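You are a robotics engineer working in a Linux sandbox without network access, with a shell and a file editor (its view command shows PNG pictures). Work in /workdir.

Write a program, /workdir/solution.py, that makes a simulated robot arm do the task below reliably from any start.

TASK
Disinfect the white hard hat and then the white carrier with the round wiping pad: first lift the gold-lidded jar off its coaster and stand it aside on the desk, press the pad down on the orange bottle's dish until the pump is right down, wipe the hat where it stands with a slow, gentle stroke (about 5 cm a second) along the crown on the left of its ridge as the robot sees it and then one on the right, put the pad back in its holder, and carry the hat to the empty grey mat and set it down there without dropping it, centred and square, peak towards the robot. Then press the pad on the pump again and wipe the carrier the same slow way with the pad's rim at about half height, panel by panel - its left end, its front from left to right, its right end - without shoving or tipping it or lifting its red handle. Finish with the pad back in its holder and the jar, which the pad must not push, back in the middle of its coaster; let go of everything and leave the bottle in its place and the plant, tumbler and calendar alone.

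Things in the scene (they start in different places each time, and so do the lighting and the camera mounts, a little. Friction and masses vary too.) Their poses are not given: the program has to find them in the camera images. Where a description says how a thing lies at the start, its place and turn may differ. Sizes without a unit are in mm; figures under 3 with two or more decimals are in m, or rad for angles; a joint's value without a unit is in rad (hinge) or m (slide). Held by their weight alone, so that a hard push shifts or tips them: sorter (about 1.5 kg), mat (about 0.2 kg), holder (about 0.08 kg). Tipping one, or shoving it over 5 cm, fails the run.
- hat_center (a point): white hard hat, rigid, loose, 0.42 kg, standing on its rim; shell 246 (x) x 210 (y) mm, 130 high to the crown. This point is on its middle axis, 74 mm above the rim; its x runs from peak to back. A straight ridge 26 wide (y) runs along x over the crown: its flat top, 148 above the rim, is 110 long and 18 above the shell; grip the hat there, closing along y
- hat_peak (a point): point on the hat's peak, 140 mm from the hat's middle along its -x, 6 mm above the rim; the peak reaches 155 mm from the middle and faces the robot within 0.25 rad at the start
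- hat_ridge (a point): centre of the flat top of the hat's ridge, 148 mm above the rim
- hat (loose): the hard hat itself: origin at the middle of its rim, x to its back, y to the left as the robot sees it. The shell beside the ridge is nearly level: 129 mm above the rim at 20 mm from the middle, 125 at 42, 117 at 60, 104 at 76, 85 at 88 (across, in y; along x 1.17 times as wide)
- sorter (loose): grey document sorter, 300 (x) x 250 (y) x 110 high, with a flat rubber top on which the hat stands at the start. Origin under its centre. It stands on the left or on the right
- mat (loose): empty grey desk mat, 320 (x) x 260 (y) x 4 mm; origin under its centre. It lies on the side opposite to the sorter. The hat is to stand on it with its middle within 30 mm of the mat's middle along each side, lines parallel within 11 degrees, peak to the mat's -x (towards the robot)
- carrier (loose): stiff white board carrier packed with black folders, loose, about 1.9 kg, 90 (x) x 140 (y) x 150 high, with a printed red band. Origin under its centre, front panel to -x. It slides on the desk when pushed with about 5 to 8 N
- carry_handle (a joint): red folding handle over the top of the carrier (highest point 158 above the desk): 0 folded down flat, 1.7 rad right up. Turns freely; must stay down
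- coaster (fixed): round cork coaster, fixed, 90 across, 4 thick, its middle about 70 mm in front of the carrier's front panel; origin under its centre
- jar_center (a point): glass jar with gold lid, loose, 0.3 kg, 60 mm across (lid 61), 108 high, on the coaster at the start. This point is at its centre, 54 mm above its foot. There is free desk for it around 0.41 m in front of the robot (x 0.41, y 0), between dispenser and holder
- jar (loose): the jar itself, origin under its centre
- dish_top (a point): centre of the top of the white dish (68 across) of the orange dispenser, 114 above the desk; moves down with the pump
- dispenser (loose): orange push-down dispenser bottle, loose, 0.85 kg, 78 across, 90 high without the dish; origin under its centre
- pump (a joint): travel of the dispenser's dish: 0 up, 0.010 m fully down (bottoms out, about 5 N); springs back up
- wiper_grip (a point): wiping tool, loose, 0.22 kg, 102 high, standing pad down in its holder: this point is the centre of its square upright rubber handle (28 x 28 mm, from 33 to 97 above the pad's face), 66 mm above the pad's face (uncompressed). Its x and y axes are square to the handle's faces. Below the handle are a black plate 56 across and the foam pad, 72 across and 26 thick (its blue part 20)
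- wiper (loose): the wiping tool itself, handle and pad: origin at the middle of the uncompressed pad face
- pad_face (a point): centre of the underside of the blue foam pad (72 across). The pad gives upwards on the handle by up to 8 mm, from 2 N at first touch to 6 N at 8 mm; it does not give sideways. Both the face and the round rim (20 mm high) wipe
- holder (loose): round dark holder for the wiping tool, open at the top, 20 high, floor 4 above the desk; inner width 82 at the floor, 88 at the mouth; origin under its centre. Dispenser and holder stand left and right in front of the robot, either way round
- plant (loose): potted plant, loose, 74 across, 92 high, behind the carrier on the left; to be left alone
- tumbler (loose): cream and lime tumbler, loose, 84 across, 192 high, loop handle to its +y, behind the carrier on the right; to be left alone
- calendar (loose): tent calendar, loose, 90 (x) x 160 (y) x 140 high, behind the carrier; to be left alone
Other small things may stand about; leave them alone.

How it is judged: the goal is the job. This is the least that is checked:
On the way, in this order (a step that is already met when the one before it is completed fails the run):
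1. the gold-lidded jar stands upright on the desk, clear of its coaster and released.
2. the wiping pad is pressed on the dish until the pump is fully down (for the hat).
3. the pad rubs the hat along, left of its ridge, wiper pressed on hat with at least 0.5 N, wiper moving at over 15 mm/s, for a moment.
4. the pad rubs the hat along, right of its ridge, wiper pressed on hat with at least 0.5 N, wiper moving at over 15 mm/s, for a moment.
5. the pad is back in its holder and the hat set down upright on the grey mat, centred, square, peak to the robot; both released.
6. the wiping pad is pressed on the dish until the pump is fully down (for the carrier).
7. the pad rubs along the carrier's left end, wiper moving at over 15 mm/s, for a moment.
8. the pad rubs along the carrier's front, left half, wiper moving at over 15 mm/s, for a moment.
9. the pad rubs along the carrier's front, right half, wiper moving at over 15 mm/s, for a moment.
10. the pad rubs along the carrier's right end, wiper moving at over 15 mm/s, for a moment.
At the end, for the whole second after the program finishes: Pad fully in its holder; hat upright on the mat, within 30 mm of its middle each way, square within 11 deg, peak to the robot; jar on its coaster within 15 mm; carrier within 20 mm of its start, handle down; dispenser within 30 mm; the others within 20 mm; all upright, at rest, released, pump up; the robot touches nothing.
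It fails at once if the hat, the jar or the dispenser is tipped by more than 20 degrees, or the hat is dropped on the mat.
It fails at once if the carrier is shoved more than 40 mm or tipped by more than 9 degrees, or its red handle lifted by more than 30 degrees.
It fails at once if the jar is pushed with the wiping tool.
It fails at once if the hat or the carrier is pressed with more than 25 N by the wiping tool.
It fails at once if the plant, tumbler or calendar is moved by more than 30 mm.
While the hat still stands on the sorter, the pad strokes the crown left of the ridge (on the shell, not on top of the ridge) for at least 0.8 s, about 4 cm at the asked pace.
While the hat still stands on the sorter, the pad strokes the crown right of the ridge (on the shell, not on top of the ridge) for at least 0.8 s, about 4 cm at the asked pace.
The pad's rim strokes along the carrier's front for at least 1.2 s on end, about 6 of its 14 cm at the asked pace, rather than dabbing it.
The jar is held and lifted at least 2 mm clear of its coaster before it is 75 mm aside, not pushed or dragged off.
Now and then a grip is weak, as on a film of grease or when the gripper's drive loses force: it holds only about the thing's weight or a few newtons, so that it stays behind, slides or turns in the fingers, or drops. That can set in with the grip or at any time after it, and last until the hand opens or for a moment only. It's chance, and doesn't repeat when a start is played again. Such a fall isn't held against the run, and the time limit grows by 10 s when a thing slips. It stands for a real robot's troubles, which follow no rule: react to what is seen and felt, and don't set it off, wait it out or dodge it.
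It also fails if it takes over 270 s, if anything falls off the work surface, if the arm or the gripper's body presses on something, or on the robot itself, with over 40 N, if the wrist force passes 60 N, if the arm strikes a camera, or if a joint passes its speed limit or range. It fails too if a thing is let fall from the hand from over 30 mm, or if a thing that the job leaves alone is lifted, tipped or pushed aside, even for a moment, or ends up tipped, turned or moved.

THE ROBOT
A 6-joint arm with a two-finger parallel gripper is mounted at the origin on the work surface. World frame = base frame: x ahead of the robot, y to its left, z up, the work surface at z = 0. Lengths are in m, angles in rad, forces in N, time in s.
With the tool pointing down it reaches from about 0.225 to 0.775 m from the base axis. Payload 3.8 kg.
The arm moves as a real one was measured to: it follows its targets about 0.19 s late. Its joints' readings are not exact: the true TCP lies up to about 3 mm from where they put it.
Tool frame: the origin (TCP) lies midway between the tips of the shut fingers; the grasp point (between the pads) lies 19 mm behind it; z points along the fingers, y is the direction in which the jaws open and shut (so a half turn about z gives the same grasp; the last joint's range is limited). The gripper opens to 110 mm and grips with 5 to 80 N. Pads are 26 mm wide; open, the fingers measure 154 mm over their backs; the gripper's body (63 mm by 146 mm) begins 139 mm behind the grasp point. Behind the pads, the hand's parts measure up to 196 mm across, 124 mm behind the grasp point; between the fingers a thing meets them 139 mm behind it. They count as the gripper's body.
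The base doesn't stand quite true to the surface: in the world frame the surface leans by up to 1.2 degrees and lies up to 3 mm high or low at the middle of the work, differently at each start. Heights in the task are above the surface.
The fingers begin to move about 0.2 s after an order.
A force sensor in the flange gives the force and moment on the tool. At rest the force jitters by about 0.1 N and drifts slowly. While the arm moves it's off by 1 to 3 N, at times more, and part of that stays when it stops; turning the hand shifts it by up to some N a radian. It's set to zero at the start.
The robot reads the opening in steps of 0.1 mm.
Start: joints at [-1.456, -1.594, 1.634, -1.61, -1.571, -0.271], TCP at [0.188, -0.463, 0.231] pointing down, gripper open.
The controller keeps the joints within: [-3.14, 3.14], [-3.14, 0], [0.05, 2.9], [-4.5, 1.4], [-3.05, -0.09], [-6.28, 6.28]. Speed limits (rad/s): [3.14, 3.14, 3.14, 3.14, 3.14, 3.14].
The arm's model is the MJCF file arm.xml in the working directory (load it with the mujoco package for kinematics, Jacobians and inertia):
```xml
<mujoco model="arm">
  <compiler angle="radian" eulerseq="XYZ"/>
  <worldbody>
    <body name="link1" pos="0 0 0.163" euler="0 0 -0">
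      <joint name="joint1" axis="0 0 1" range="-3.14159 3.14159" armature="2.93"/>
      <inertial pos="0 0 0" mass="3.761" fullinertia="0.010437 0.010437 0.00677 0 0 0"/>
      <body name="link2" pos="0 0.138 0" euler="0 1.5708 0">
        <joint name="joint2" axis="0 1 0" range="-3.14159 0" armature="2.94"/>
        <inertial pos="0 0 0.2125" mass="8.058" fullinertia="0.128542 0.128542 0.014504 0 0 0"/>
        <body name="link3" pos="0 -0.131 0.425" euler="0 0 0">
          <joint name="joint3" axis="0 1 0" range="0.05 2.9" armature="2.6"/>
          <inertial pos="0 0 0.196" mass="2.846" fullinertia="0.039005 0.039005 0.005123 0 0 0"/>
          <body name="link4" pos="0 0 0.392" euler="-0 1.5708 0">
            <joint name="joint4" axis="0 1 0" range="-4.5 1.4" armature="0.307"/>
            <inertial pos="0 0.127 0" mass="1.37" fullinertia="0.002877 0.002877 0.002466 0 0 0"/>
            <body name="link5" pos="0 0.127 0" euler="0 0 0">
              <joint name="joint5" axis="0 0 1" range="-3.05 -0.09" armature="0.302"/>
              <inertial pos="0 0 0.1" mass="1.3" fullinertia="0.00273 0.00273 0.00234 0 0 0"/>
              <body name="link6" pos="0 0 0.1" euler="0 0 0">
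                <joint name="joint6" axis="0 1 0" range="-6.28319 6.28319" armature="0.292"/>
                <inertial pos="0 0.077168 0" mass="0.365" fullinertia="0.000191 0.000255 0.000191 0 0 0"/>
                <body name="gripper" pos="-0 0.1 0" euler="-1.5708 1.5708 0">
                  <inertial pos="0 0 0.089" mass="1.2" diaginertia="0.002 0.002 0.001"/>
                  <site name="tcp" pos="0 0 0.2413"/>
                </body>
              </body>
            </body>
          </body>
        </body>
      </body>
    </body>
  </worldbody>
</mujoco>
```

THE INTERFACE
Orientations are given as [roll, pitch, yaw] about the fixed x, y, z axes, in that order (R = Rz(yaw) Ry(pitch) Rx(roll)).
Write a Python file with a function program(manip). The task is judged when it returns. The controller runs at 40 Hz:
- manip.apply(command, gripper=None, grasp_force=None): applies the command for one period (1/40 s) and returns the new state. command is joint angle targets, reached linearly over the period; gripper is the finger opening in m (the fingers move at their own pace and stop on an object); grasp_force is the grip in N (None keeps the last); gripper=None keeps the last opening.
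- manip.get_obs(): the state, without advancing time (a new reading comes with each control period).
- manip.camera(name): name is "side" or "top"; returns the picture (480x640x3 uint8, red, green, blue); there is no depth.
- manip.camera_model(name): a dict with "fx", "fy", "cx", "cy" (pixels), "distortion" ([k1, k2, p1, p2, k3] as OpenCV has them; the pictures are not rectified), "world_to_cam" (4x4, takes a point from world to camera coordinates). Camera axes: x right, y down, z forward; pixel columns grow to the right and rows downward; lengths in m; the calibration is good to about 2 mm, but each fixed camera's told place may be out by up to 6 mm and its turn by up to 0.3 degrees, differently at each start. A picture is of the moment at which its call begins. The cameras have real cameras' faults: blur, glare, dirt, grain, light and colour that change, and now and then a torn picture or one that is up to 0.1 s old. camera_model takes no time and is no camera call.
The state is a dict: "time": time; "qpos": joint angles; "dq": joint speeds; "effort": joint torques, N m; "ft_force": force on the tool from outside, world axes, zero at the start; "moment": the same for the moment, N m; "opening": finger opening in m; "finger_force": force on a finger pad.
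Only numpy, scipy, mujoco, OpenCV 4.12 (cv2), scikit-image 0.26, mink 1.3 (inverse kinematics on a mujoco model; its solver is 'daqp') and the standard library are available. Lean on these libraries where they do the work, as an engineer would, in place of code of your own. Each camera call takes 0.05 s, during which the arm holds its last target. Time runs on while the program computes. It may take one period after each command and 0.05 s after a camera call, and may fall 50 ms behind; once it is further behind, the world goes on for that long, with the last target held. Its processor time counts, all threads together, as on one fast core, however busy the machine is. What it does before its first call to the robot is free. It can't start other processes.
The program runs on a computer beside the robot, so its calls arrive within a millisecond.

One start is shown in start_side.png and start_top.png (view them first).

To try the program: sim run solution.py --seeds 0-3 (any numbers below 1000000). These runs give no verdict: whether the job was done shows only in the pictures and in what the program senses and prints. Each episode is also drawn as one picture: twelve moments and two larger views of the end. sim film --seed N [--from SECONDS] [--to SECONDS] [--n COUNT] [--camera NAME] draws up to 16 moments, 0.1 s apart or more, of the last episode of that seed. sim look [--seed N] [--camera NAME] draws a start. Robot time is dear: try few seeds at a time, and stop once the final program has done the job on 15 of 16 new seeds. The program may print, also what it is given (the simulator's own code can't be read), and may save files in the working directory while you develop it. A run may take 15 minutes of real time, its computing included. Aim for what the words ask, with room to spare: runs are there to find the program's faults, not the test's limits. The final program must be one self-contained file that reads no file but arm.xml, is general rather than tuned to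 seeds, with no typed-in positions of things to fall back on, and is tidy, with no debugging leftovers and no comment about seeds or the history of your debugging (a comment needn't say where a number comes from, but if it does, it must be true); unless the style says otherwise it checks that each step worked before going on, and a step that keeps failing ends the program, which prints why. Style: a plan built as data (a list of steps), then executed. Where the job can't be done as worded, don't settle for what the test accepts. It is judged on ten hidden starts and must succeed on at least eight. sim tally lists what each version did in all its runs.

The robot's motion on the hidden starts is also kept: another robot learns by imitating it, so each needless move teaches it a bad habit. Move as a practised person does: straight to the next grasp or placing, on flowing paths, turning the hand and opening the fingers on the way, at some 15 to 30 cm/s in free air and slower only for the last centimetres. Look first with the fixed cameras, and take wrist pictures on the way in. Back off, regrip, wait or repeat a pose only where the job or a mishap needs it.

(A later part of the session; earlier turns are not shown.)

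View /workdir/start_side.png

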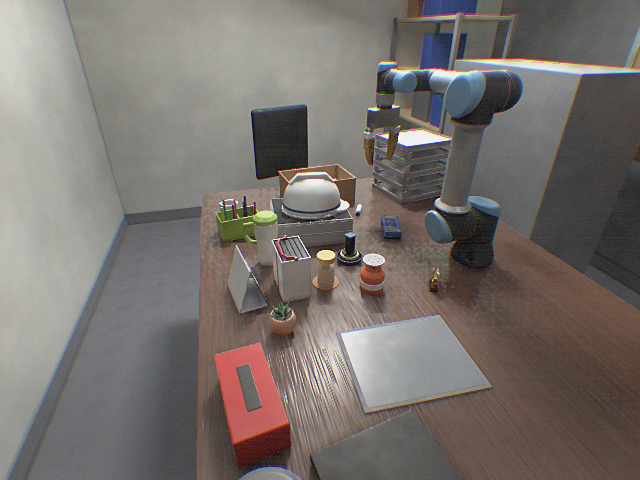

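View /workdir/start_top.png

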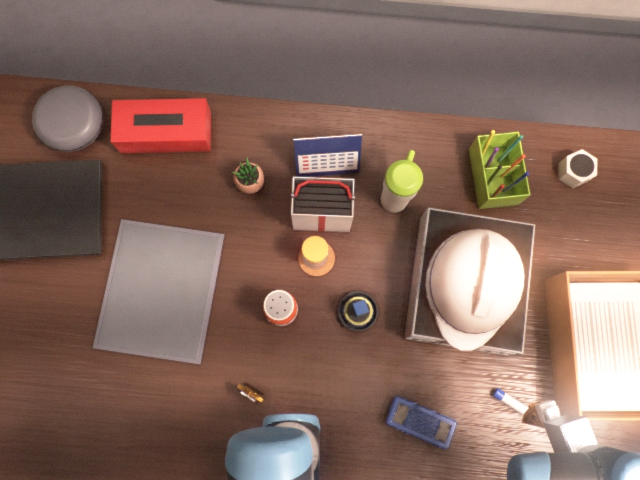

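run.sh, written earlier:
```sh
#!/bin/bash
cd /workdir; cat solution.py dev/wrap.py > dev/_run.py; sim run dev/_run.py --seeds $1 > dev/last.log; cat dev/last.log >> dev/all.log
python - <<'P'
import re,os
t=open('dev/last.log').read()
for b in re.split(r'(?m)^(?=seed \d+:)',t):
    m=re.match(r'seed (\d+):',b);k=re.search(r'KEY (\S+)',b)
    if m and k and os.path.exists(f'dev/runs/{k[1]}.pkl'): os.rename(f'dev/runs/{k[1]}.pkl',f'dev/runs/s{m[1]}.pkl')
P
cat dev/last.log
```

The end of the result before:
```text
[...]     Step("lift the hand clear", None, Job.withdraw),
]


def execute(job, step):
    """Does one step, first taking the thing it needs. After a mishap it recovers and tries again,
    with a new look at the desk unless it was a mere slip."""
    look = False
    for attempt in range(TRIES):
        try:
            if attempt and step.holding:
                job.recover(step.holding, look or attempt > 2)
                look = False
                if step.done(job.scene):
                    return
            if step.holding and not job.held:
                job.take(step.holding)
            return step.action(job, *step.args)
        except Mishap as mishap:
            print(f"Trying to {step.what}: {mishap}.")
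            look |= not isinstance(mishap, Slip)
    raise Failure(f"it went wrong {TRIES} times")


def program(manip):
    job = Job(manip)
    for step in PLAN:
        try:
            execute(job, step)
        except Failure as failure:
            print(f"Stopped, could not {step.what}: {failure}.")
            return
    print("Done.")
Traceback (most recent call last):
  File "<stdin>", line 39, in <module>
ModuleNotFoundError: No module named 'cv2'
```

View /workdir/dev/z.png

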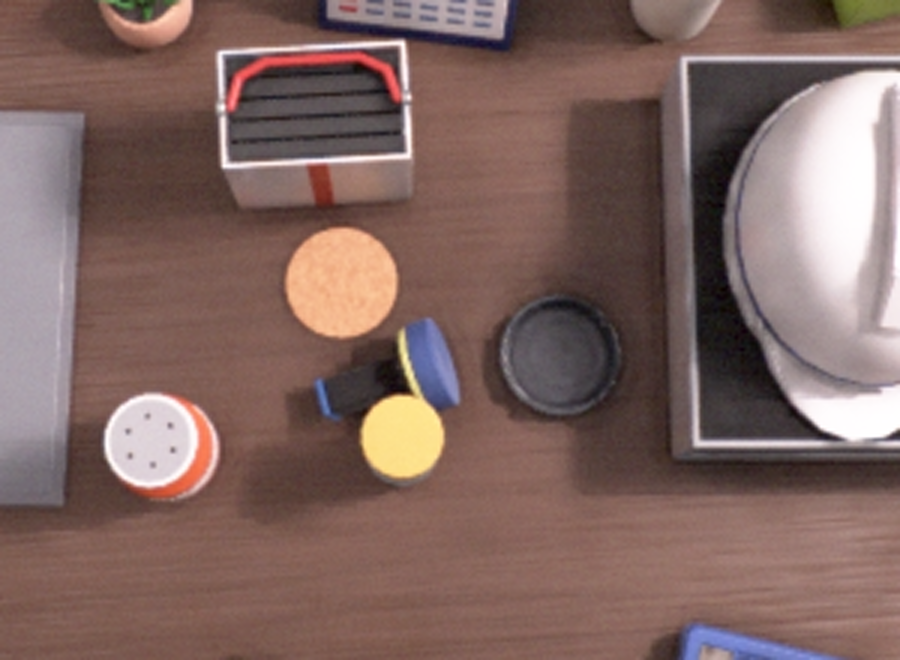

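```bash
cd /workdir/dev; python - <<'E'
from ed import *
e=Ed()
e.rep("    secure: bool = True\n","    lifting: bool = True    # it has not yet left the place where it was taken\n    secure: bool = True     # False while it is being set down after a mishap\n")
e.rep('''        grip = GRIPS[held.name]
        if arm.state["opening"] <''','''        grip = GRIPS[held.name]
        held.lifting &= np.hypot(*(arm.pose - held.taken)[:2]) < .005
        if arm.state["opening"] <''')
e.rep('''        off = self.arm.pose - held.taken
        return np.hypot(*off[:2]) < .005 and off[2] < height''','''        return held.lifting and self.arm.pose[2] < held.taken[2] + height''')
e.s=e.s.replace("above_pickup","just_lifted")
e.save()
import pickle,numpy as np,cv2
for s in(43,52,61,100,101,102,103,104,15,20,46,51,0,1,2):
    L=pickle.load(open(f'runs/s{s}.pkl','rb'))['log'];g=lambda k:np.array([l[k] for l in L]);M=g('moment');F=g('ft_force')[:,2];p=g('p')[:,:3]
    v=np.linalg.norm(np.gradient(p,axis=0),axis=1)*40
    I=[i for i in range(45,len(L)) if v[i]>.07 and np.linalg.norm(p[i]-p[i-14])>.02]
    print(s,'jolt %.2f abs %.2f Fz %.1f'%(max(np.linalg.norm(M[i-1:i+1].mean(0)-np.median(M[i-39:i+1],0)) for i in I),max(np.linalg.norm(M[i-1:i+1].mean(0)) for i in I),max(F[i-1:i+1].mean() for i in I)))
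d=pickle.load(open('runs/s102.pkl','rb'))
cv2.imwrite('z.png',cv2.resize(d['pics'][-1][2][130:420,100:580,::-1],None,fx=2,fy=2,interpolation=cv2.INTER_CUBIC))
k=lambda s:'%.5f'%pickle.load(open(f'cap/s{s}.pkl','rb'))['top_m']['world_to_cam'][0][3]
open('fault.txt','w').write(repr({
 k(11):[('carry the hat',.15,'weak'),('back on its',.7,'drop'),('pad in its',2.2,'weak')],
 k(13):[('jar aside',.4,'drop'),('pad for the hat',.1,'drop'),('pad back in',1.,'weak')]}))
E
./run.sh 11,13 | sed -E 's/ \| (c |offset|0\.066)[^|]*//g; s/ +\|/ |/g'; rm fault.txt
```

View /workdir/dev/z.png

```text
43 jolt 0.44 abs 0.45 Fz 2.5
52 jolt 0.57 abs 0.46 Fz 2.1
61 jolt 0.55 abs 0.61 Fz 1.9
100 jolt 0.47 abs 0.48 Fz 2.1
101 jolt 0.49 abs 0.50 Fz 2.4
102 jolt 0.80 abs 0.48 Fz 2.1
103 jolt 0.62 abs 0.43 Fz 1.7
104 jolt 0.63 abs 0.44 Fz 2.1
15 jolt 0.88 abs 0.50 Fz 2.7
20 jolt 0.56 abs 0.51 Fz 2.2
46 jolt 0.48 abs 0.43 Fz 2.8
51 jolt 0.46 abs 0.50 Fz 2.9
0 jolt 0.58 abs 0.64 Fz 2.4
1 jolt 0.65 abs 0.48 Fz 2.0
2 jolt 0.86 abs 0.45 Fz 2.3
seed 11: ran (88.66 s, 0.71 s of it while the program computed)
 {'wrist_N': 15.48, 'joint_speed': 0.46}
    0.0 park| offset [ 0.  -0.3] 3.14 | t -0.7 ±4.6 g 0.4
    6.9 pump hat| offset [ 8.3 -0.5] 4.16 | t 1.3 ±9.5 g 22.4
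    14.9 hat left | t -0.4 ±5.5 g 0.3 | rubbed 1.70 press 3.3 drag 1.1
    20.7 hat right | t -3.4 ±4.0 g 0.7 | rubbed 1.67 press 4.4 drag 1.6
    24.6 stow | INJECT weak [0.457 0.127 0.074 3.142]
      !! MISHAP 26.89 [0.457 0.127 0.071 3.142] the grip on the wiper went weak.
    29.5 carry | t -4.7 ±8.9 g 1.0| INJECT weak [0.448 0.369 0.231 3.068]
      !! MISHAP 34.02 [0.448 0.369 0.235 3.068] the grip on the hat went weak.| t -0.2 ±7.2 g 0.7
    42.1 pump carrier| t -1.5 ±4.5 g 18.3
    51.4 left end| contact -1.6 | rub 1.82/1.83 in 0.9
    57.5 front| contact 0.7 | rub 2.62/2.62 in 0.8
    62.6 right end| contact 3.3 | rub 1.82/1.83 in 1.1
    66.7 stow | t 1.1 ±3.8 g 1.5
    70.3 jar back| INJECT drop [ 0.442 -0.02   0.128  3.142]
      !! MISHAP 73.82 [ 0.485 -0.052  0.123  3.141] the grip on the jar went weak.
      !! MISHAP 74.12 [ 0.491 -0.057  0.122  3.142] the jar fell from the fingers. | refind jar 0.0 [ 0.49  -0.055  0.   ] 0.5223073 0.004 | refind jar 0.11 [ 0.473 -0.051 -0.   ] 0.58401823 0.004 | refind jar 0.0 [ 0.491 -0.055  0.   ] 0.73280585 0.004 | refind jar 0.11 [ 0.473 -0.051  0.   ] 0.7220965 0.004| offset [ 8.2 -0.6] 3.14 | t 0.4 ±3.8 g 0.6
    Done.
    END hat 3,-0 3.4deg | jar -1,0 | wipe 1,1 | hold 1,-2 | carr 0,0 -0.4deg | disp 0,-0 | plan 0,-0 | tumb 0,0 m0.39 | cale -0,0 | sort 0,-0
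seed 13: ran (84.41 s, 0.76 s of it while the program computed)
 {'wrist_N': 15.86, 'joint_speed': 0.51}
    0.0 park| offset [ 0.  -3.9] 3.14
      !! MISHAP 4.68 [0.531 0.021 0.091 3.142] the grip on the jar went weak. | INJECT drop [0.531 0.021 0.098 3.142]| offset [ 0. -4.] 3.14 | t 1.6 ±5.0 g 0.6
    9.5 pump hat| offset [-6.3 -3.9] 4.15 | INJECT drop [ 0.415 -0.147  0.067  4.153]
      !! MISHAP 12.61 [ 0.414 -0.147  0.093  4.153] the grip on the wiper went weak.
      !! MISHAP 12.91 [ 0.415 -0.147  0.136  4.153] the wiper fell from the fingers. | refind wiper 0.0 [ 0.419 -0.144 -0.451] 0.8445025 0.004 | refind wiper 0.11 [ 0.413 -0.134 -0.45 ] 0.5897524 0.004| offset [-4.8 -3.8] 4.26 | t 2.2 ±8.2 g 21.9
    23.7 hat left | t 0.0 ±4.7 g 0.7 | rubbed 1.77 press 3.4 drag 1.0
    28.7 hat right | t -3.1 ±5.6 g 0.3 | rubbed 1.67 press 4.5 drag 1.7
    32.7 stow | t 0.7 ±3.8 g 2.6
    36.2 carry | t 1.4 ±9.0 g 1.0| t -1.2 ±6.9 g 1.0
    45.6 pump carrier| t -0.6 ±4.0 g 18.4
    54.3 left end| contact -0.8 | rub 1.75/1.75 in 0.8
    60.0 front| contact 1.0 | rub 2.62/2.62 in 0.4
    65.1 right end| contact 1.6 | rub 1.82/1.83 in 0.9
    69.4 stow | INJECT weak [ 0.641 -0.116  0.241  1.824]
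      !! MISHAP 70.41 [ 0.628 -0.118  0.235  1.902] the grip on the wiper went weak.
    73.7 jar back| t 0.4 ±4.2 g 0.4
    Done.
    END hat -3,2 -0.7deg | jar -0,1 | wipe 1,-0 | hold -0,1 | carr -0,-0 0.1deg | disp -0,0 | plan 0,-0 | tumb -0,-0 | cale -0,0 | sort 0,-0
2 run
```

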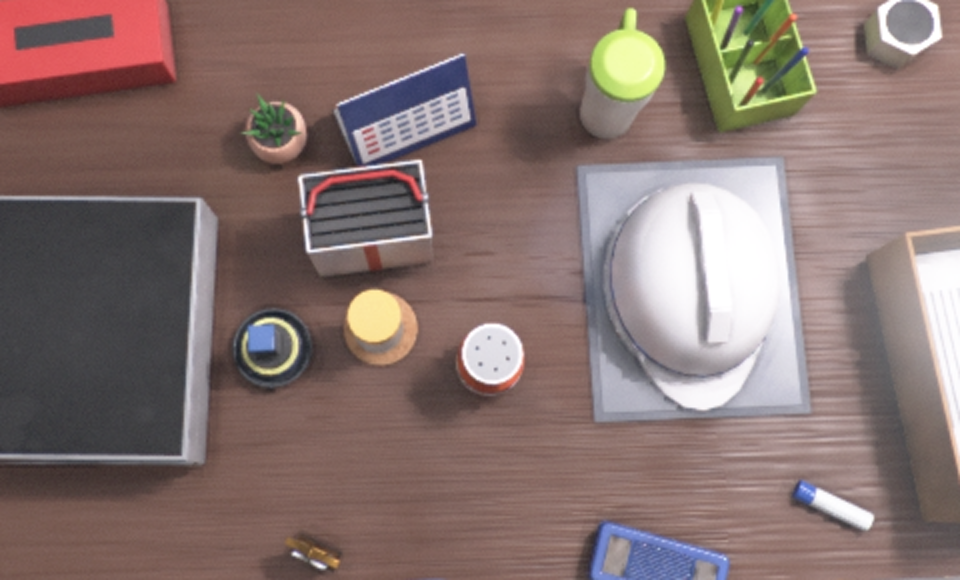

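```bash
cd /workdir/dev; python - <<'E'
from ed import *
e=Ed()
e.rep('''            jolt = arm.moment(2) - np.median(arm.last("moment", 40), axis=0)
            if under_way and (arm.upward(2) > 7 or np.linalg.norm(jolt) > 1):''','''            if under_way and (arm.upward(2) > 7 or np.hypot(*arm.moment(2)[:2]) > 1):''')
e.rep('''.45 if name == "hat" else .6''','''.6 if name == "wiper" else .45''')
e.rep("self.recent = deque([self.state], maxlen=40)","self.recent = deque([self.state], maxlen=24)")
e.rep("# targets run this far ahead, to cancel part of the arm's lag","# targets run this long ahead, against the arm's lag")
open('with_prints.py','w').write(e.s)
e.s=''.join(l for l in e.s.splitlines(True) if '# DEV' not in l)
e.save()
E
cd ..; grep -n -i "dev\b\|seed\|print" solution.py; awk 'length>106' solution.py; sed -n '/^class Hand/,/def set_down_with_care/p' solution.py | sed -n '14,235p'; sim run solution.py --seeds 200-207 --film
```

```text
978:            print(f"No room at half height beside the carrier's {name}: wiping it higher up.")
1055:            print(f"Trying to {step.what}: {mishap}.")
1066:            print(f"Stopped, could not {step.what}: {failure}.")
1068:    print("Done.")

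    # ---- sensing

    def watch(self):
        arm, held = self.arm, self.held
        if not held:
            return
        grip = GRIPS[held.name]
        held.lifting &= np.hypot(*(arm.pose - held.taken)[:2]) < .005
        if arm.state["opening"] < held.opening - .008:
            self.held = None
            if not self.just_lifted(held, grip.slide + .025):
                self.dropped = True
                self.scene.place(held.name, arm.pose[:2], arm.pose[3] + held.yaw, 0.)
                raise Mishap(f"the {held.name} fell from the fingers")
            self.regrip = held.taken
            raise Slip(f"the {held.name} stayed behind")
        if held.secure and arm.last("finger_force", 3).max() < .85 * grip.squeeze:
            raise Slip(f"the grip on the {held.name} went weak")

    def just_lifted(self, held, height):
        return held.lifting and self.arm.pose[2] < held.taken[2] + height

    def sideways(self, zero, below_tcp, n=1):
        """Horizontal force on the tool at a point below the TCP, from the wrist moment."""
        moment = self.arm.moment(n) - zero
        return np.array([-moment[1], moment[0]]) / (FLANGE + below_tcp)

    def level(self, xy, height):
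        """The TCP height that puts the held thing's foot (or else the fingertips) so high above
        the desk, and the desk terms on which that depends."""
        terms, held = desk_terms(xy), self.held
        if held:
            terms = terms - desk_terms(held.taken)
            height = height + held.taken[2] - held.base + held.slid
        return height + terms @ self.scene.desk.value, terms

    def pose_for(self, xy, height, yaw):
        """The hand's pose that puts the held thing's foot (or else the fingertips) there."""
        offset = self.held.offset if self.held else 0
        return np.r_[xy - offset * unit(yaw), self.level(xy, height)[0], yaw]

    def foot(self):
        """Where the held thing's foot is being sent, and how high above the desk."""
        target = self.arm.target
        return target[:2] + self.held.offset * unit(target[3]), target[2] - self.level(target, 0)[0]

    # ---- moving

    def follow(self, waypoints, speed=FAST, end_speed=0., jaws=None):
        """Moves through free air, setting the jaws once under way; stops on meeting anything."""
        arm = self.arm
        start, under_way = arm.target, False
        for pose in timed_path([start] + waypoints, np.linalg.norm(arm.velocity[:3]), speed, end_speed):
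            if jaws and (jaws > arm.jaws or np.linalg.norm((arm.pose - start)[:2]) > .02):
                arm.jaws = jaws
            arm.step(pose)
            under_way |= np.linalg.norm((arm.pose - start)[:3]) > .02
            if under_way and (arm.upward(2) > 7 or np.hypot(*arm.moment(2)[:2]) > 1):
                arm.stop_at(arm.pose)
                raise Mishap("bumped into something")

    def arch(self, xy, height, yaw):
        """Waypoints that rise, cross by the lowest arch that clears everything, and come down."""
        held, start, goal = self.held, self.arm.target, self.pose_for(xy, height, yaw)
        u = np.linspace(0, 1, 41)
        line = start + u[:, None] * (goal - start)
        radius, ignore = (GRIPS[held.name].radius, [held.name]) if held else (.06, [])
        headroom = max(HEADROOM, held.unfelt_slide + .014 if held else 0)
        floor = [self.level(p, top + headroom)[0]
                 for p, top in zip(line, self.scene.skyline(line[:, :2], radius, ignore))]
        line[:, 2] = np.maximum(floor, line[:, 2])
        if held and self.just_lifted(held, .01):       # straight up until it must have come along
            line[0, 2] = max(line[0, 2], start[2] + 2 * GRIPS[held.name].slide + .005)
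        line[-1, 2] = max(line[-1, 2], goal[2] + .012)
        line[:, 0] = np.minimum(line[:, 0], furthest_x(line[:, 1], line[:, 2]))
        waypoints, k = [line[0]], 0
        while k < len(u) - 1:
            slopes = (line[k + 1:, 2] - line[k, 2]) / (u[k + 1:] - u[k])
            k += 1 + np.flatnonzero(slopes > slopes.max() - 1e-3)[-1]
            waypoints.append(line[k])
        return waypoints + [goal]

    def feel_down(self, threshold, lowest, speed=CREEP, creep_from=0., give=1., comply=False):
        """Goes down until the upward force has risen by the threshold. Returns the TCP heights of
        the first touch and of the end, or None for the end if it got to the lowest height or
        further than give past the first touch. With comply, it yields to a push from the side."""
        arm = self.arm
        free = np.median(arm.last("ft_force", 24)[:, 2])
        first, zero = arm.pose[2], None
        for tick in itertools.count():
            if arm.pose[2] < max(lowest, first - give):
                arm.brake()
                return first, None
            touching = arm.upward(3) - free > .8
            if not touching:
                first, free = arm.pose[2], free + .04 * (arm.upward(1) - free)
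            if tick == 8:
                zero = arm.moment(4)
            push = self.sideways(zero, .06, 2) if comply and tick > 8 else np.zeros(2)
            aside = .01 * np.clip(push - np.clip(push, -.4, .4), -1, 1)
            pace = np.clip(CREEP + 5 * (arm.target[2] - creep_from), CREEP, speed)
            arm.nudge(aside * DT, -(CREEP if touching else pace) * DT)
            if arm.upward(2) - free > threshold + 40 * (pace - CREEP):
                end, self.free_force = arm.pose[2], free
                arm.stop_at(np.r_[arm.target[:2], end, arm.target[3]])
                return first, end

    def touch(self, xy, height, yaw, threshold, jaws=None, **feel):
        """Goes over a surface and down onto it. A height near the expected one refines the desk;
        any other means that the held thing has slid. Returns what feel_down does."""
        desk, held = self.scene.desk, self.held
        expected, terms = self.level(xy, height)
        doubt = 2.5 * desk.doubt(terms)
        speed, spare = (GRIPS[held.name].landing, held.unfelt_slide) if held else (CREEP, .002)
        self.follow(self.arch(xy, height + doubt + spare, yaw), end_speed=speed, jaws=jaws)
        lowest = expected - doubt - .012 - feel.get("give", 0)
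        first, end = self.feel_down(threshold, lowest, speed, expected + doubt, **feel)
        if end is None and first < lowest + .002:
            self.scene.forget_desk()
            raise Mishap("felt nothing where there should be a surface")
        if end is None:
            raise Slip("the grip gave way under the pressure")
        if abs(first - expected) < doubt + .002:
            desk.learn(terms, first - expected)
        elif held:
            held.slid += first - expected
        elif first > expected + doubt + .006:
            raise Mishap("the fingertips landed on something")
        if held:
            held.unfelt_slide = .008
        return first, end

    # ---- taking and leaving

    def jar_yaw(self, xy):
        """Jaws along y, or as nearly so as leaves room for the open fingers round a jar there."""
        grip, turns = GRIPS["jar"], fan(1.5, .1)
        yaws = self.unwound(0) + turns
        reach = (grip.opening / 2 + .012) * unit(yaws + np.pi / 2).T
        room = self.scene.room(np.array([xy + reach, xy - reach]), grip.depth - .01, ["jar"])
        crowding = np.maximum(.022 - room.min(axis=0), 0)
        return yaws[np.argmin(abs(turns) + 200 * crowding)]

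    def grip_yaw(self, name, pose):
        """Closing centres a thing only along the jaws, so the wiper is gripped across the last
        grip: across the jar's at first, later across the one with which it was left."""
        now = self.arm.target[3]
        if name == "hat":
            return nearest(pose[2], now, np.pi)
        if name == "jar":
            return self.jar_yaw(pose[:2])
        across = pose[2] + np.pi / 2 if name in self.scene.placed else np.pi / 2
        return self.unwound(nearest(pose[2], across, np.pi / 2))

    def unwound(self, yaw):
        """The yaw or its opposite: the nearer one, or if neither is, the one that unwinds the wrist."""
        now = self.arm.target[3]
        return nearest(yaw, now + np.clip(np.pi - now, -.3, .3), np.pi)

    def close_on(self, grip):
        """Closes gently. If one finger arrives first the hand gives way, so the thing stays put."""
        arm = self.arm
        across = unit(arm.target[3] + np.pi / 2)
        arm.squeeze, gap, shift = grip.squeeze, None, None
        for tick in range(120):
            arm.jaws = arm.jaws - .05 * DT if arm.jaws > grip.width - .006 else 0
            if tick < 8 or (gap is None and arm.state["finger_force"] < .05):
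                zero = np.median(arm.last("moment", 6), axis=0)
            elif gap is None:
                gap = max(arm.state["opening"] - grip.width, 0) / 2
            push = self.sideways(zero, 0) @ across
            if gap is not None and shift is None and abs(push) > .3:
                shift = np.sign(push) * gap
            move = np.clip(shift or 0, -.001, .001)
            shift = shift and shift - move
            arm.nudge(move * across)
            if arm.jaws == 0 and not shift and np.ptp(arm.last("opening", 4)) < .0003:
                return

    def take(self, name):
        arm, scene, grip = self.arm, self.scene, GRIPS[name]
        pose, base = scene.pose(name), scene.base[name]
        yaw = self.grip_yaw(name, pose)
        if self.regrip is not None:
            there, self.regrip = self.regrip, None
            self.follow([np.r_[there[:2], arm.target[2], there[3]], there], speed=.15)
        elif name == "hat":     # the ridge is low, so the fingertips first feel for the shell
            shell = base + SHELL(grip.opening / 2) - .003
            _, z = self.touch(pose[:2], shell, yaw, 2.5, jaws=grip.opening)
            self.follow([np.r_[pose[:2], z + .003, yaw]])
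        else:
            strayed = name == "wiper" and base == 0
            self.follow(self.arch(pose[:2], base + grip.depth, yaw), jaws=grip.opening + .03 * strayed)
        self.close_on(grip)
        opening, hand = arm.state["opening"], arm.target
        if abs(opening - grip.width) > .005:
            raise Mishap(f"the fingers closed to {1000 * opening:.0f} mm on the {name}")
        if name != "hat" and name not in scene.placed:
            across = unit(hand[3] + np.pi / 2)
            scene.camera_offset.learn(across, (hand[:2] - pose[:2]) @ across)
        offset = (scene.pose(name)[:2] - hand[:2]) @ unit(hand[3])
        yaw = nearest(0, pose[2] - hand[3], np.pi) if name == "hat" else 0
        self.held = Held(name, hand, base, offset, yaw, opening, grip.slide)

    def open_fingers(self, name):
        arm, grip = self.arm, GRIPS[name]
        self.held, self.destination, arm.jaws = None, None, max(arm.jaws, grip.opening)
        for _ in range(60):
            arm.hold(DT)
            if arm.state["opening"] > grip.width + .010:
                return
        raise Failure("the fingers do not open")

    def leave(self, base):
        held = self.held
        self.scene.place(held.name, self.foot()[0], self.arm.target[3] + held.yaw, base)
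        self.open_fingers(held.name)

    def put(self, xy, base, yaw):
        self.destination = xy, base, yaw
        self.touch(xy, base, yaw, 3.)
seed 200: ran (77.03 s, 0.25 s of it while the program computed)
  peaks (forces smoothed over 0.04 s; joint_speed as a share of its limit): {'wrist_N': 16.57, 'joint_speed': 0.47}
  printed:
    Trying to stand the jar aside: the grip on the jar went weak.
    Trying to carry the hat to the mat: the grip on the hat went weak.
    Done.
seed 201: ran (71.67 s, 0.27 s of it while the program computed)
  peaks (forces smoothed over 0.04 s; joint_speed as a share of its limit): {'wrist_N': 17.05, 'joint_speed': 0.53}
  printed:
    Done.
seed 202: ran (74.63 s, 0.28 s of it while the program computed)
  peaks (forces smoothed over 0.04 s; joint_speed as a share of its limit): {'wrist_N': 16.72, 'joint_speed': 0.56}
  printed:
    Trying to carry the hat to the mat: the grip on the hat went weak.
    Done.
seed 203: ran (70.86 s, 0.26 s of it while the program computed)
  peaks (forces smoothed over 0.04 s; joint_speed as a share of its limit): {'wrist_N': 14.85, 'joint_speed': 0.54}
  printed:
    Done.
seed 204: ran (70.41 s, 0.23 s of it while the program computed)
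  peaks (forces smoothed over 0.04 s; joint_speed as a share of its limit): {'wrist_N': 17.61, 'joint_speed': 0.45}
  printed:
    Done.
seed 205: ran (70.16 s, 0.23 s of it while the program computed)
  peaks (forces smoothed over 0.04 s; joint_speed as a share of its limit): {'wrist_N': 16.79, 'joint_speed': 0.47}
  printed:
    Done.
seed 206: ran (72.14 s, 0.24 s of it while the program computed)
  peaks (forces smoothed over 0.04 s; joint_speed as a share of its limit): {'wrist_N': 15.45, 'joint_speed': 0.49}
  printed:
    No room at half height beside the carrier's left end: wiping it higher up.
    Done.
seed 207: ran (74.59 s, 0.22 s of it while the program computed)
  peaks (forces smoothed over 0.04 s; joint_speed as a share of its limit): {'wrist_N': 16.02, 'joint_speed': 0.52}
  printed:
    Trying to stand the jar aside: the grip on the jar went weak.
    Done.
seed 200 drawn, picture: /workdir/pics/film_137_200.png
seed 201 drawn, picture: /workdir/pics/film_137_201.png
seed 202 drawn, picture: /workdir/pics/film_137_202.png
seed 203 drawn, picture: /workdir/pics/film_137_203.png
seed 204 drawn, picture: /workdir/pics/film_137_204.png
seed 205 drawn, picture: /workdir/pics/film_137_205.png
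seed 206 drawn, picture: /workdir/pics/film_137_206.png
seed 207 drawn, picture: /workdir/pics/film_137_207.png
8 run
```

```bash
cd /workdir; sim run dev/cap.py --seeds 206 > dev/cap.log; mv "dev/cap/$(grep -A1 printed dev/cap.log | tail -1 | tr -d ' ').pkl" dev/cap/s206.pkl; cd dev; python - <<'E'
from tv import *
np.set_printoptions(precision=1,suppress=True,linewidth=200)
for s in(206,61):
  sc=S.Scene(S.View(Fake(load(s)),3));sc.place('jar',sc.parking_spot(),0,0);m=sc.pose('mat');sc.place('hat',m[:2],m[2],.004);c=sc.pose('carrier')
  for n in('left end','right end'):
    p=S.PANELS[n];o=S.unit(c[2]+p.facing);a=S.unit(c[2]+p.facing+np.pi/2);line=c[:2]+(p.distance+S.PAD)*o+S.fan(.044,.008)[:,None]*a
    for k in S.BULK:
        r=sc.room(line,.061,set(S.BULK)-{k})-S.PAD
        if k!='carrier' and r.min()<.015: print(s,n,k,r*1000)
ims=[cv2.imread(f'../pics/film_137_{s}.png')[675:,:600][60:380,40:560] for s in range(200,208)]
cv2.imwrite('z.png',np.vstack([np.hstack(ims[i:i+4]) for i in(0,4)]))
E
```

View /workdir/dev/z.png

```text
206 left end sorter [ 16.7   8.8   1.   -6.8 -14.3 -21.3 -26.7 -27.2 -26.3 -25.4 -24.5 -23.6]
206 left end plant [-1.5  6.1 13.9 21.6 29.5 37.3 45.2 53.  60.9 68.8 76.7 84.6]
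206 right end calendar [87.8 80.3 72.8 65.3 57.8 50.3 42.8 35.2 27.7 20.2 12.7  5.2]
61 left end plant [ 4.4  3.7  3.7  4.5  6.1  8.4 11.4 15.  19.1 23.6 28.6 34. ]
61 left end calendar [ 8.3 16.3 24.3 32.2 40.2 48.2 56.2 64.1 72.1 80.1 88.1 96. ]
61 right end sorter [-16.2 -17.3 -18.5 -19.6 -20.7 -21.9 -23.  -22.4 -17.9 -11.5  -4.4   3.1]
```

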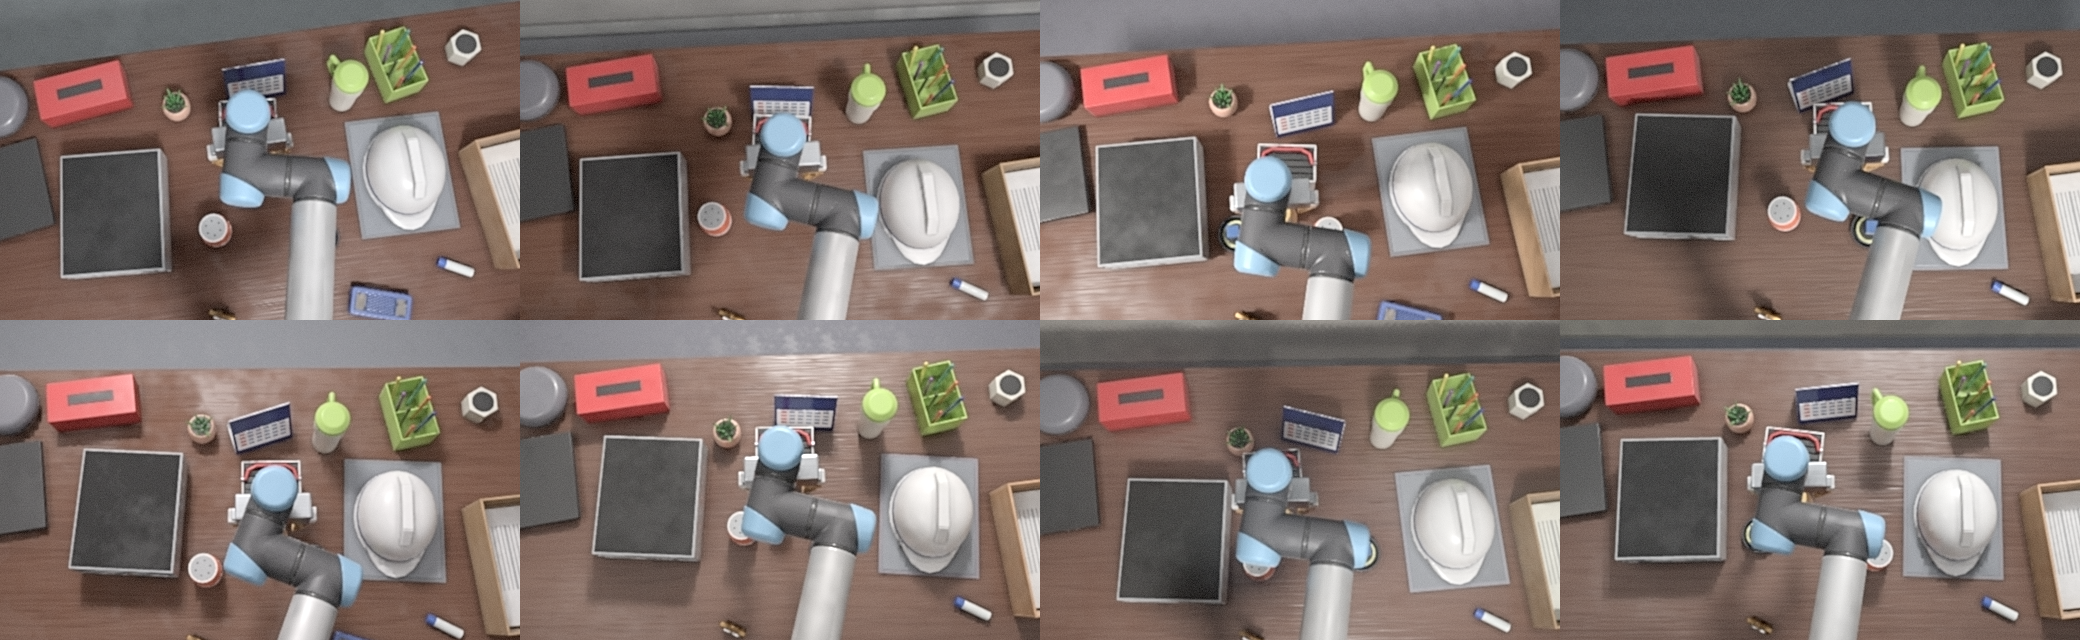

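```bash
cd /workdir; sim run solution.py --seeds 208-215 --film | grep -v "printed:\|drawn" | sed 's/(forces.*limit)//'; python - <<'E'
import cv2,numpy as np,glob
f=lambda s:cv2.imread(sorted(glob.glob(f'pics/film_*_{s}.png'))[-1])[675:]
ims=[f(s)[:,:600][60:380,40:560] for s in range(208,216)]
cv2.imwrite('dev/z.png',np.vstack([np.hstack(ims[i:i+4]) for i in(0,4)]))
ims=[cv2.resize(f(s)[:,600:][150:370,170:450],None,fx=1.75,fy=1.75,interpolation=cv2.INTER_CUBIC) for s in range(200,216)]
cv2.imwrite('dev/z2.png',np.vstack([np.hstack(ims[i:i+4]) for i in(0,4,8,12)]))
E
```

View /workdir/dev/z.png

View /workdir/dev/z2.png

```text
seed 208: ran (72.35 s, 0.28 s of it while the program computed)
  peaks : {'wrist_N': 16.64, 'joint_speed': 0.54}
    Done.
seed 209: ran (71.8 s, 0.28 s of it while the program computed)
  peaks : {'wrist_N': 17.15, 'joint_speed': 0.51}
    Done.
seed 210: ran (73.79 s, 0.27 s of it while the program computed)
  peaks : {'wrist_N': 16.08, 'joint_speed': 0.55}
    Trying to put the jar back on its coaster: the jar stayed behind.
    Done.
seed 211: ran (73.46 s, 0.23 s of it while the program computed)
  peaks : {'wrist_N': 16.56, 'joint_speed': 0.49}
    Done.
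seed 212: ran (74.85 s, 0.28 s of it while the program computed)
  peaks : {'wrist_N': 17.6, 'joint_speed': 0.48}
    Done.
seed 213: ran (71.23 s, 0.3 s of it while the program computed)
  peaks : {'wrist_N': 18.24, 'joint_speed': 0.47}
    Done.
seed 214: ran (71.08 s, 0.23 s of it while the program computed)
  peaks : {'wrist_N': 15.48, 'joint_speed': 0.47}
    Done.
seed 215: ran (70.0 s, 0.3 s of it while the program computed)
  peaks : {'wrist_N': 17.2, 'joint_speed': 0.45}
    Done.
8 run
```

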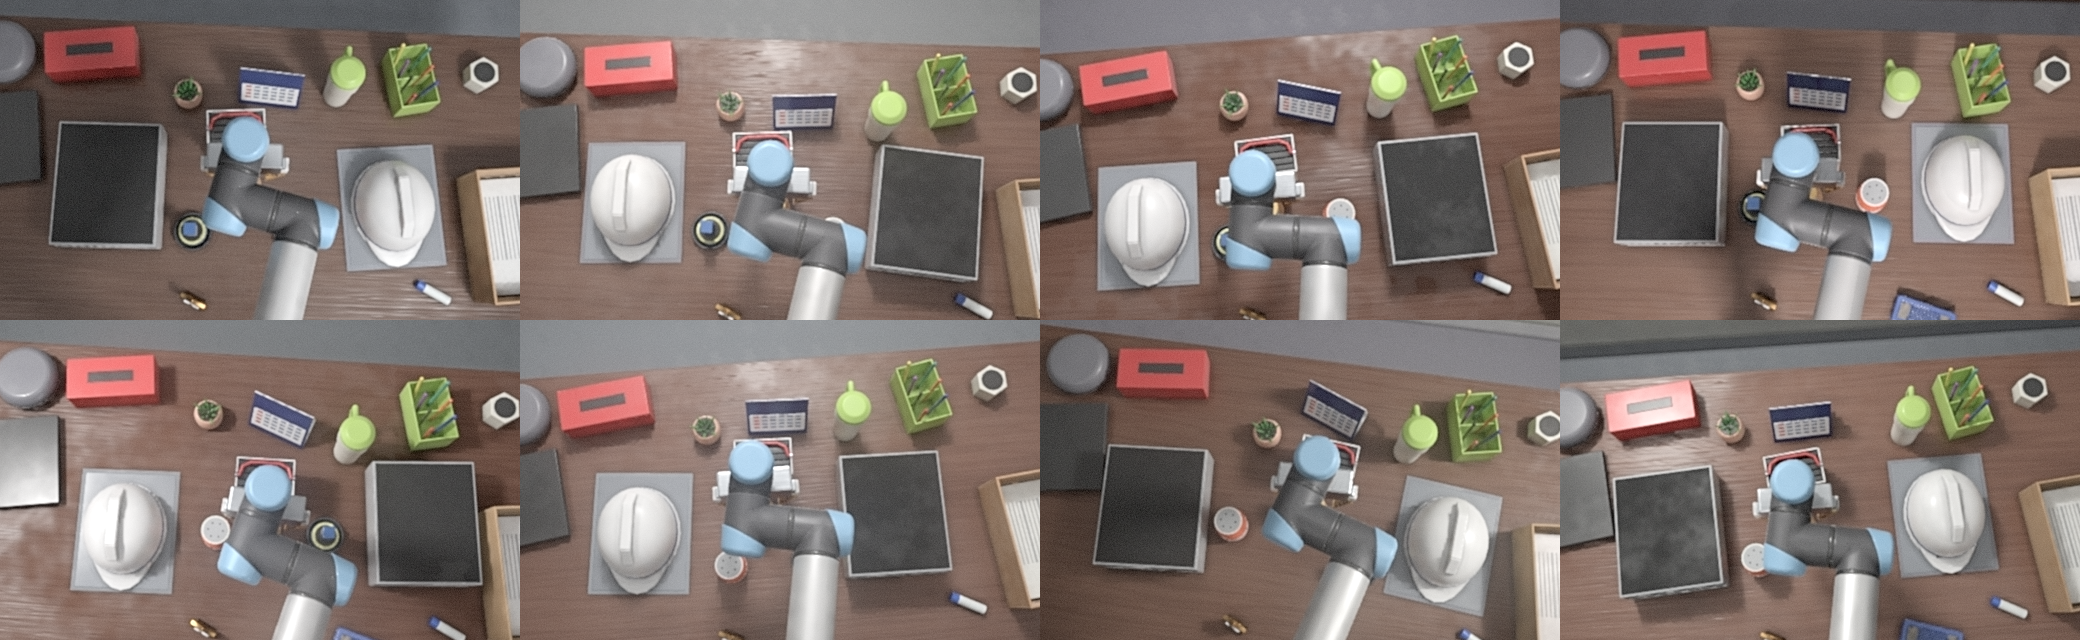

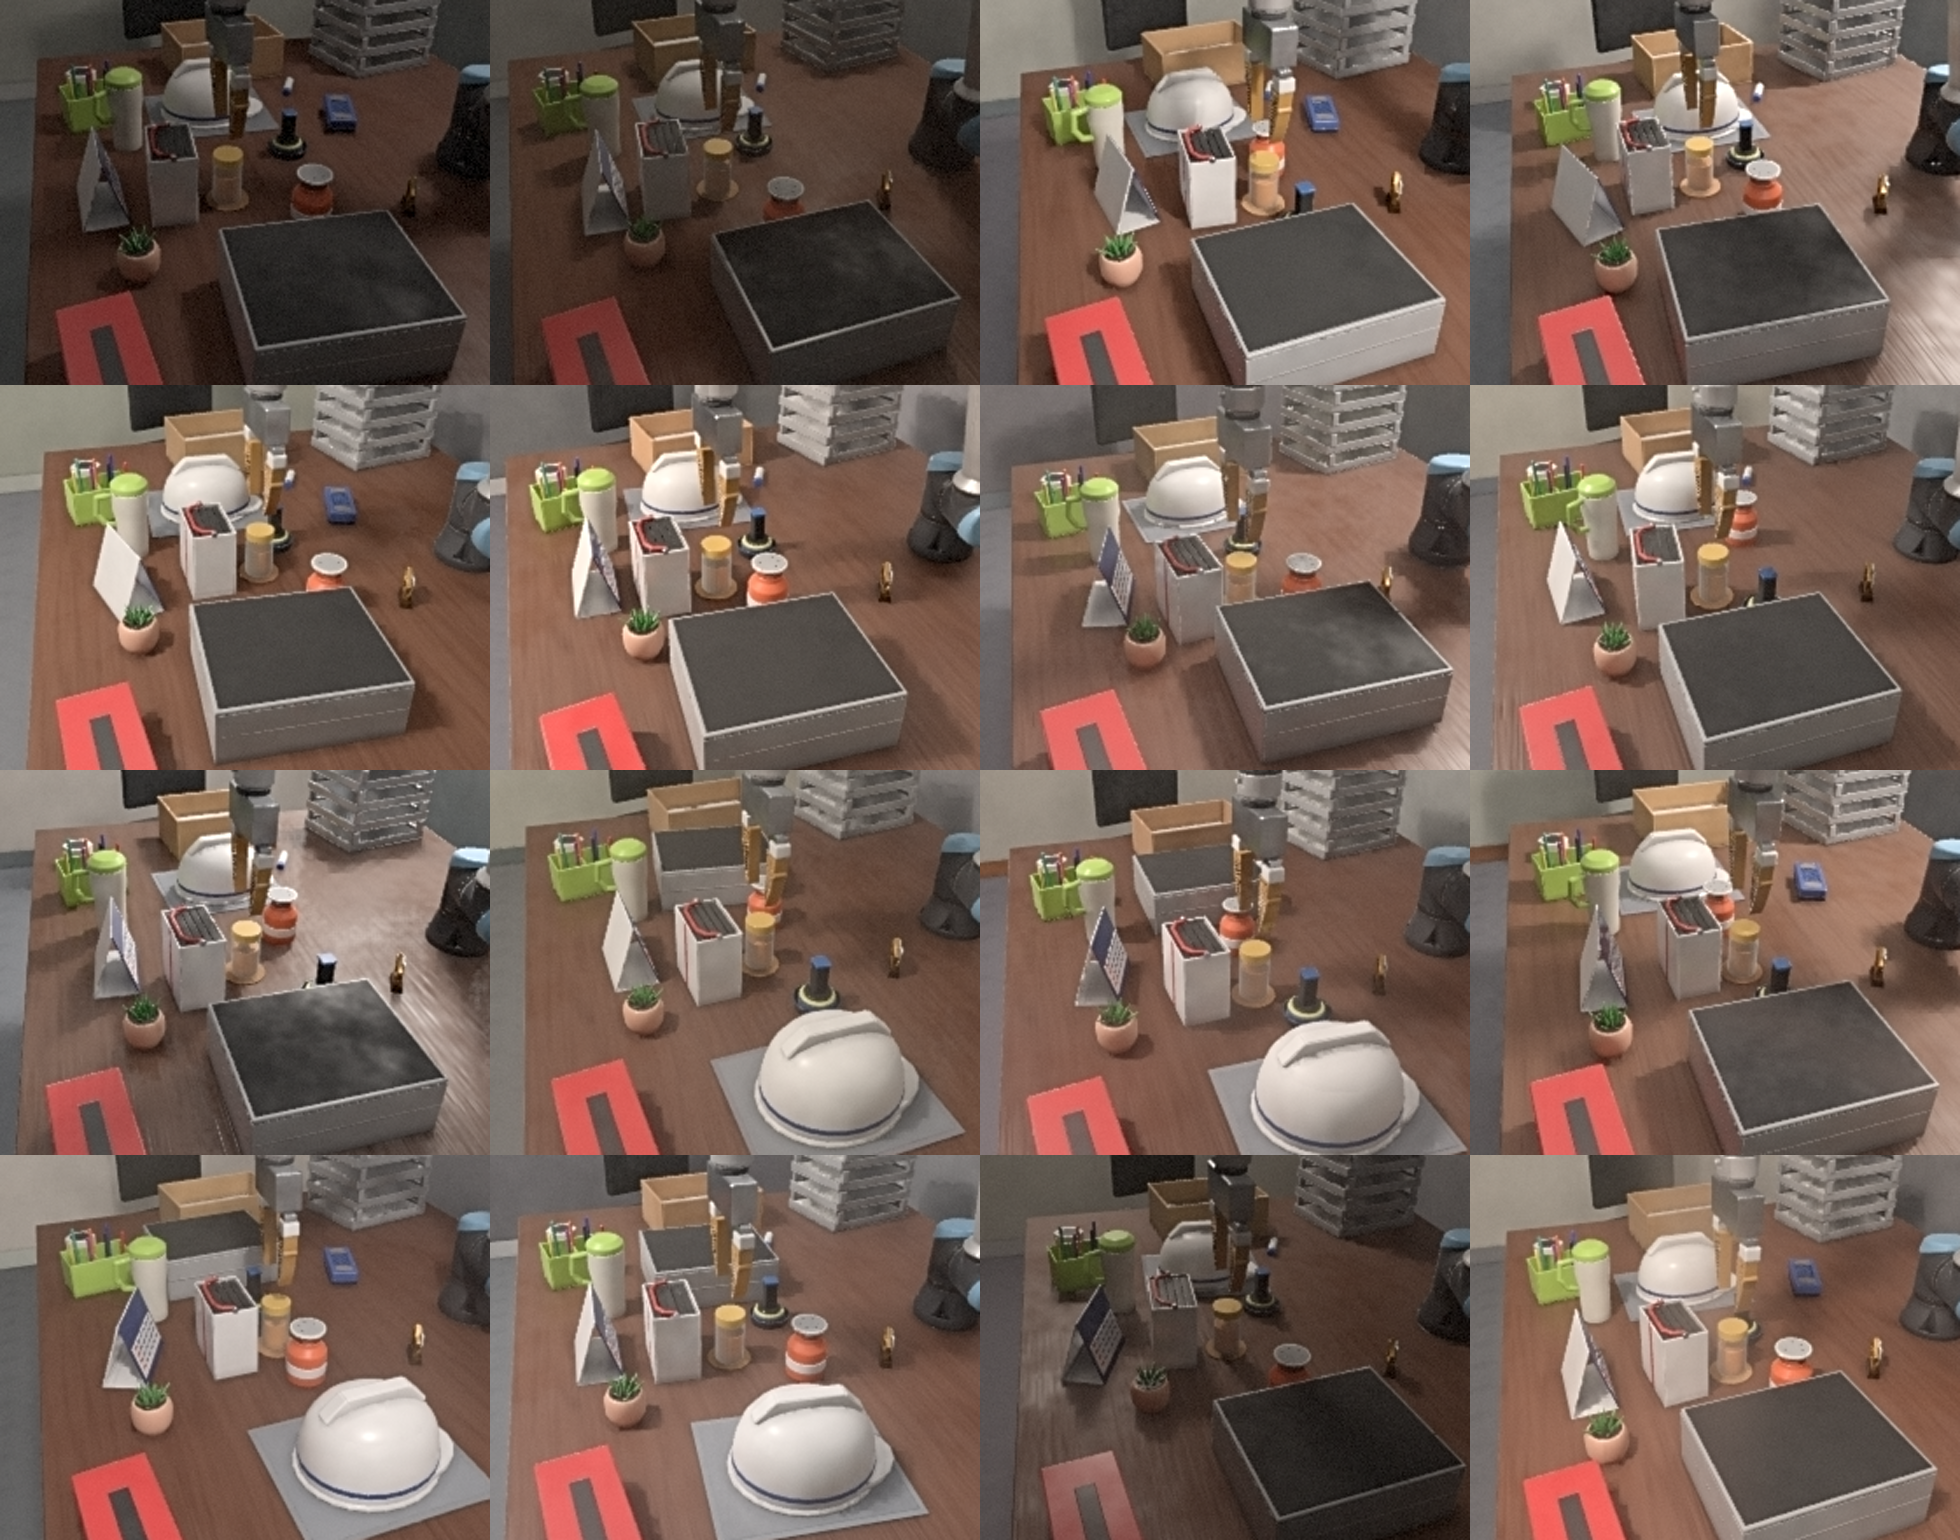

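```bash
cd /workdir; sim tally | tail -20; grep -n "open(\|from_xml" solution.py
```

```text
versions 1-1: 2 runs
version 2, dev/cap.py: 97 runs, on seeds 0-95,206; peak wrist force 0 N, highest fall 0 mm, largest shift of a thing to be left alone 0 mm
version 3, dev/p1.py: 1 runs, on seeds 3; peak wrist force 1 N, highest fall 0 mm, largest shift of a thing to be left alone 0 mm
version 4, dev/_run.py: 1 runs, on seeds 3; peak wrist force 55 N, highest fall 0 mm, largest shift of a thing to be left alone 0 mm
version 5, dev/_run.py: 1 runs, on seeds 3; peak wrist force 17 N, highest fall 0 mm, largest shift of a thing to be left alone 0 mm
version 6, dev/_run.py: 4 runs, on seeds 5-8; peak wrist force 49 N, highest fall 2 mm, largest shift of a thing to be left alone 13 mm
version 7, dev/_run.py: 2 runs, on seeds 5-6; peak wrist force 16 N, highest fall 0 mm, largest shift of a thing to be left alone 0 mm
version 8, dev/_run.py: 3 runs, on seeds 0-2; peak wrist force 17 N, highest fall 0 mm, largest shift of a thing to be left alone 0 mm
version 9, dev/_run.py: 6 runs, on seeds 0,15,20,46,51,61; peak wrist force 18 N, highest fall 0 mm, largest shift of a thing to be left alone 3 mm
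version 10, dev/_run.py: 3 runs, on seeds 9,11-12; peak wrist force 16 N, highest fall 74 mm, largest shift of a thing to be left alone 0 mm
version 11, dev/_run.py: 8 runs, on seeds 43,52,61,100-104; peak wrist force 18 N, highest fall 0 mm, largest shift of a thing to be left alone 0 mm
version 12, dev/_run.py: 2 runs, on seeds 11,13; peak wrist force 16 N, highest fall 12 mm, largest shift of a thing to be left alone 0 mm
version 13, solution.py as it stands: 16 runs, on seeds 200-215; peak wrist force 18 N, highest fall 0 mm, largest shift of a thing to be left alone 0 mm
286:        self.model = mujoco.MjModel.from_xml_path("arm.xml")
```

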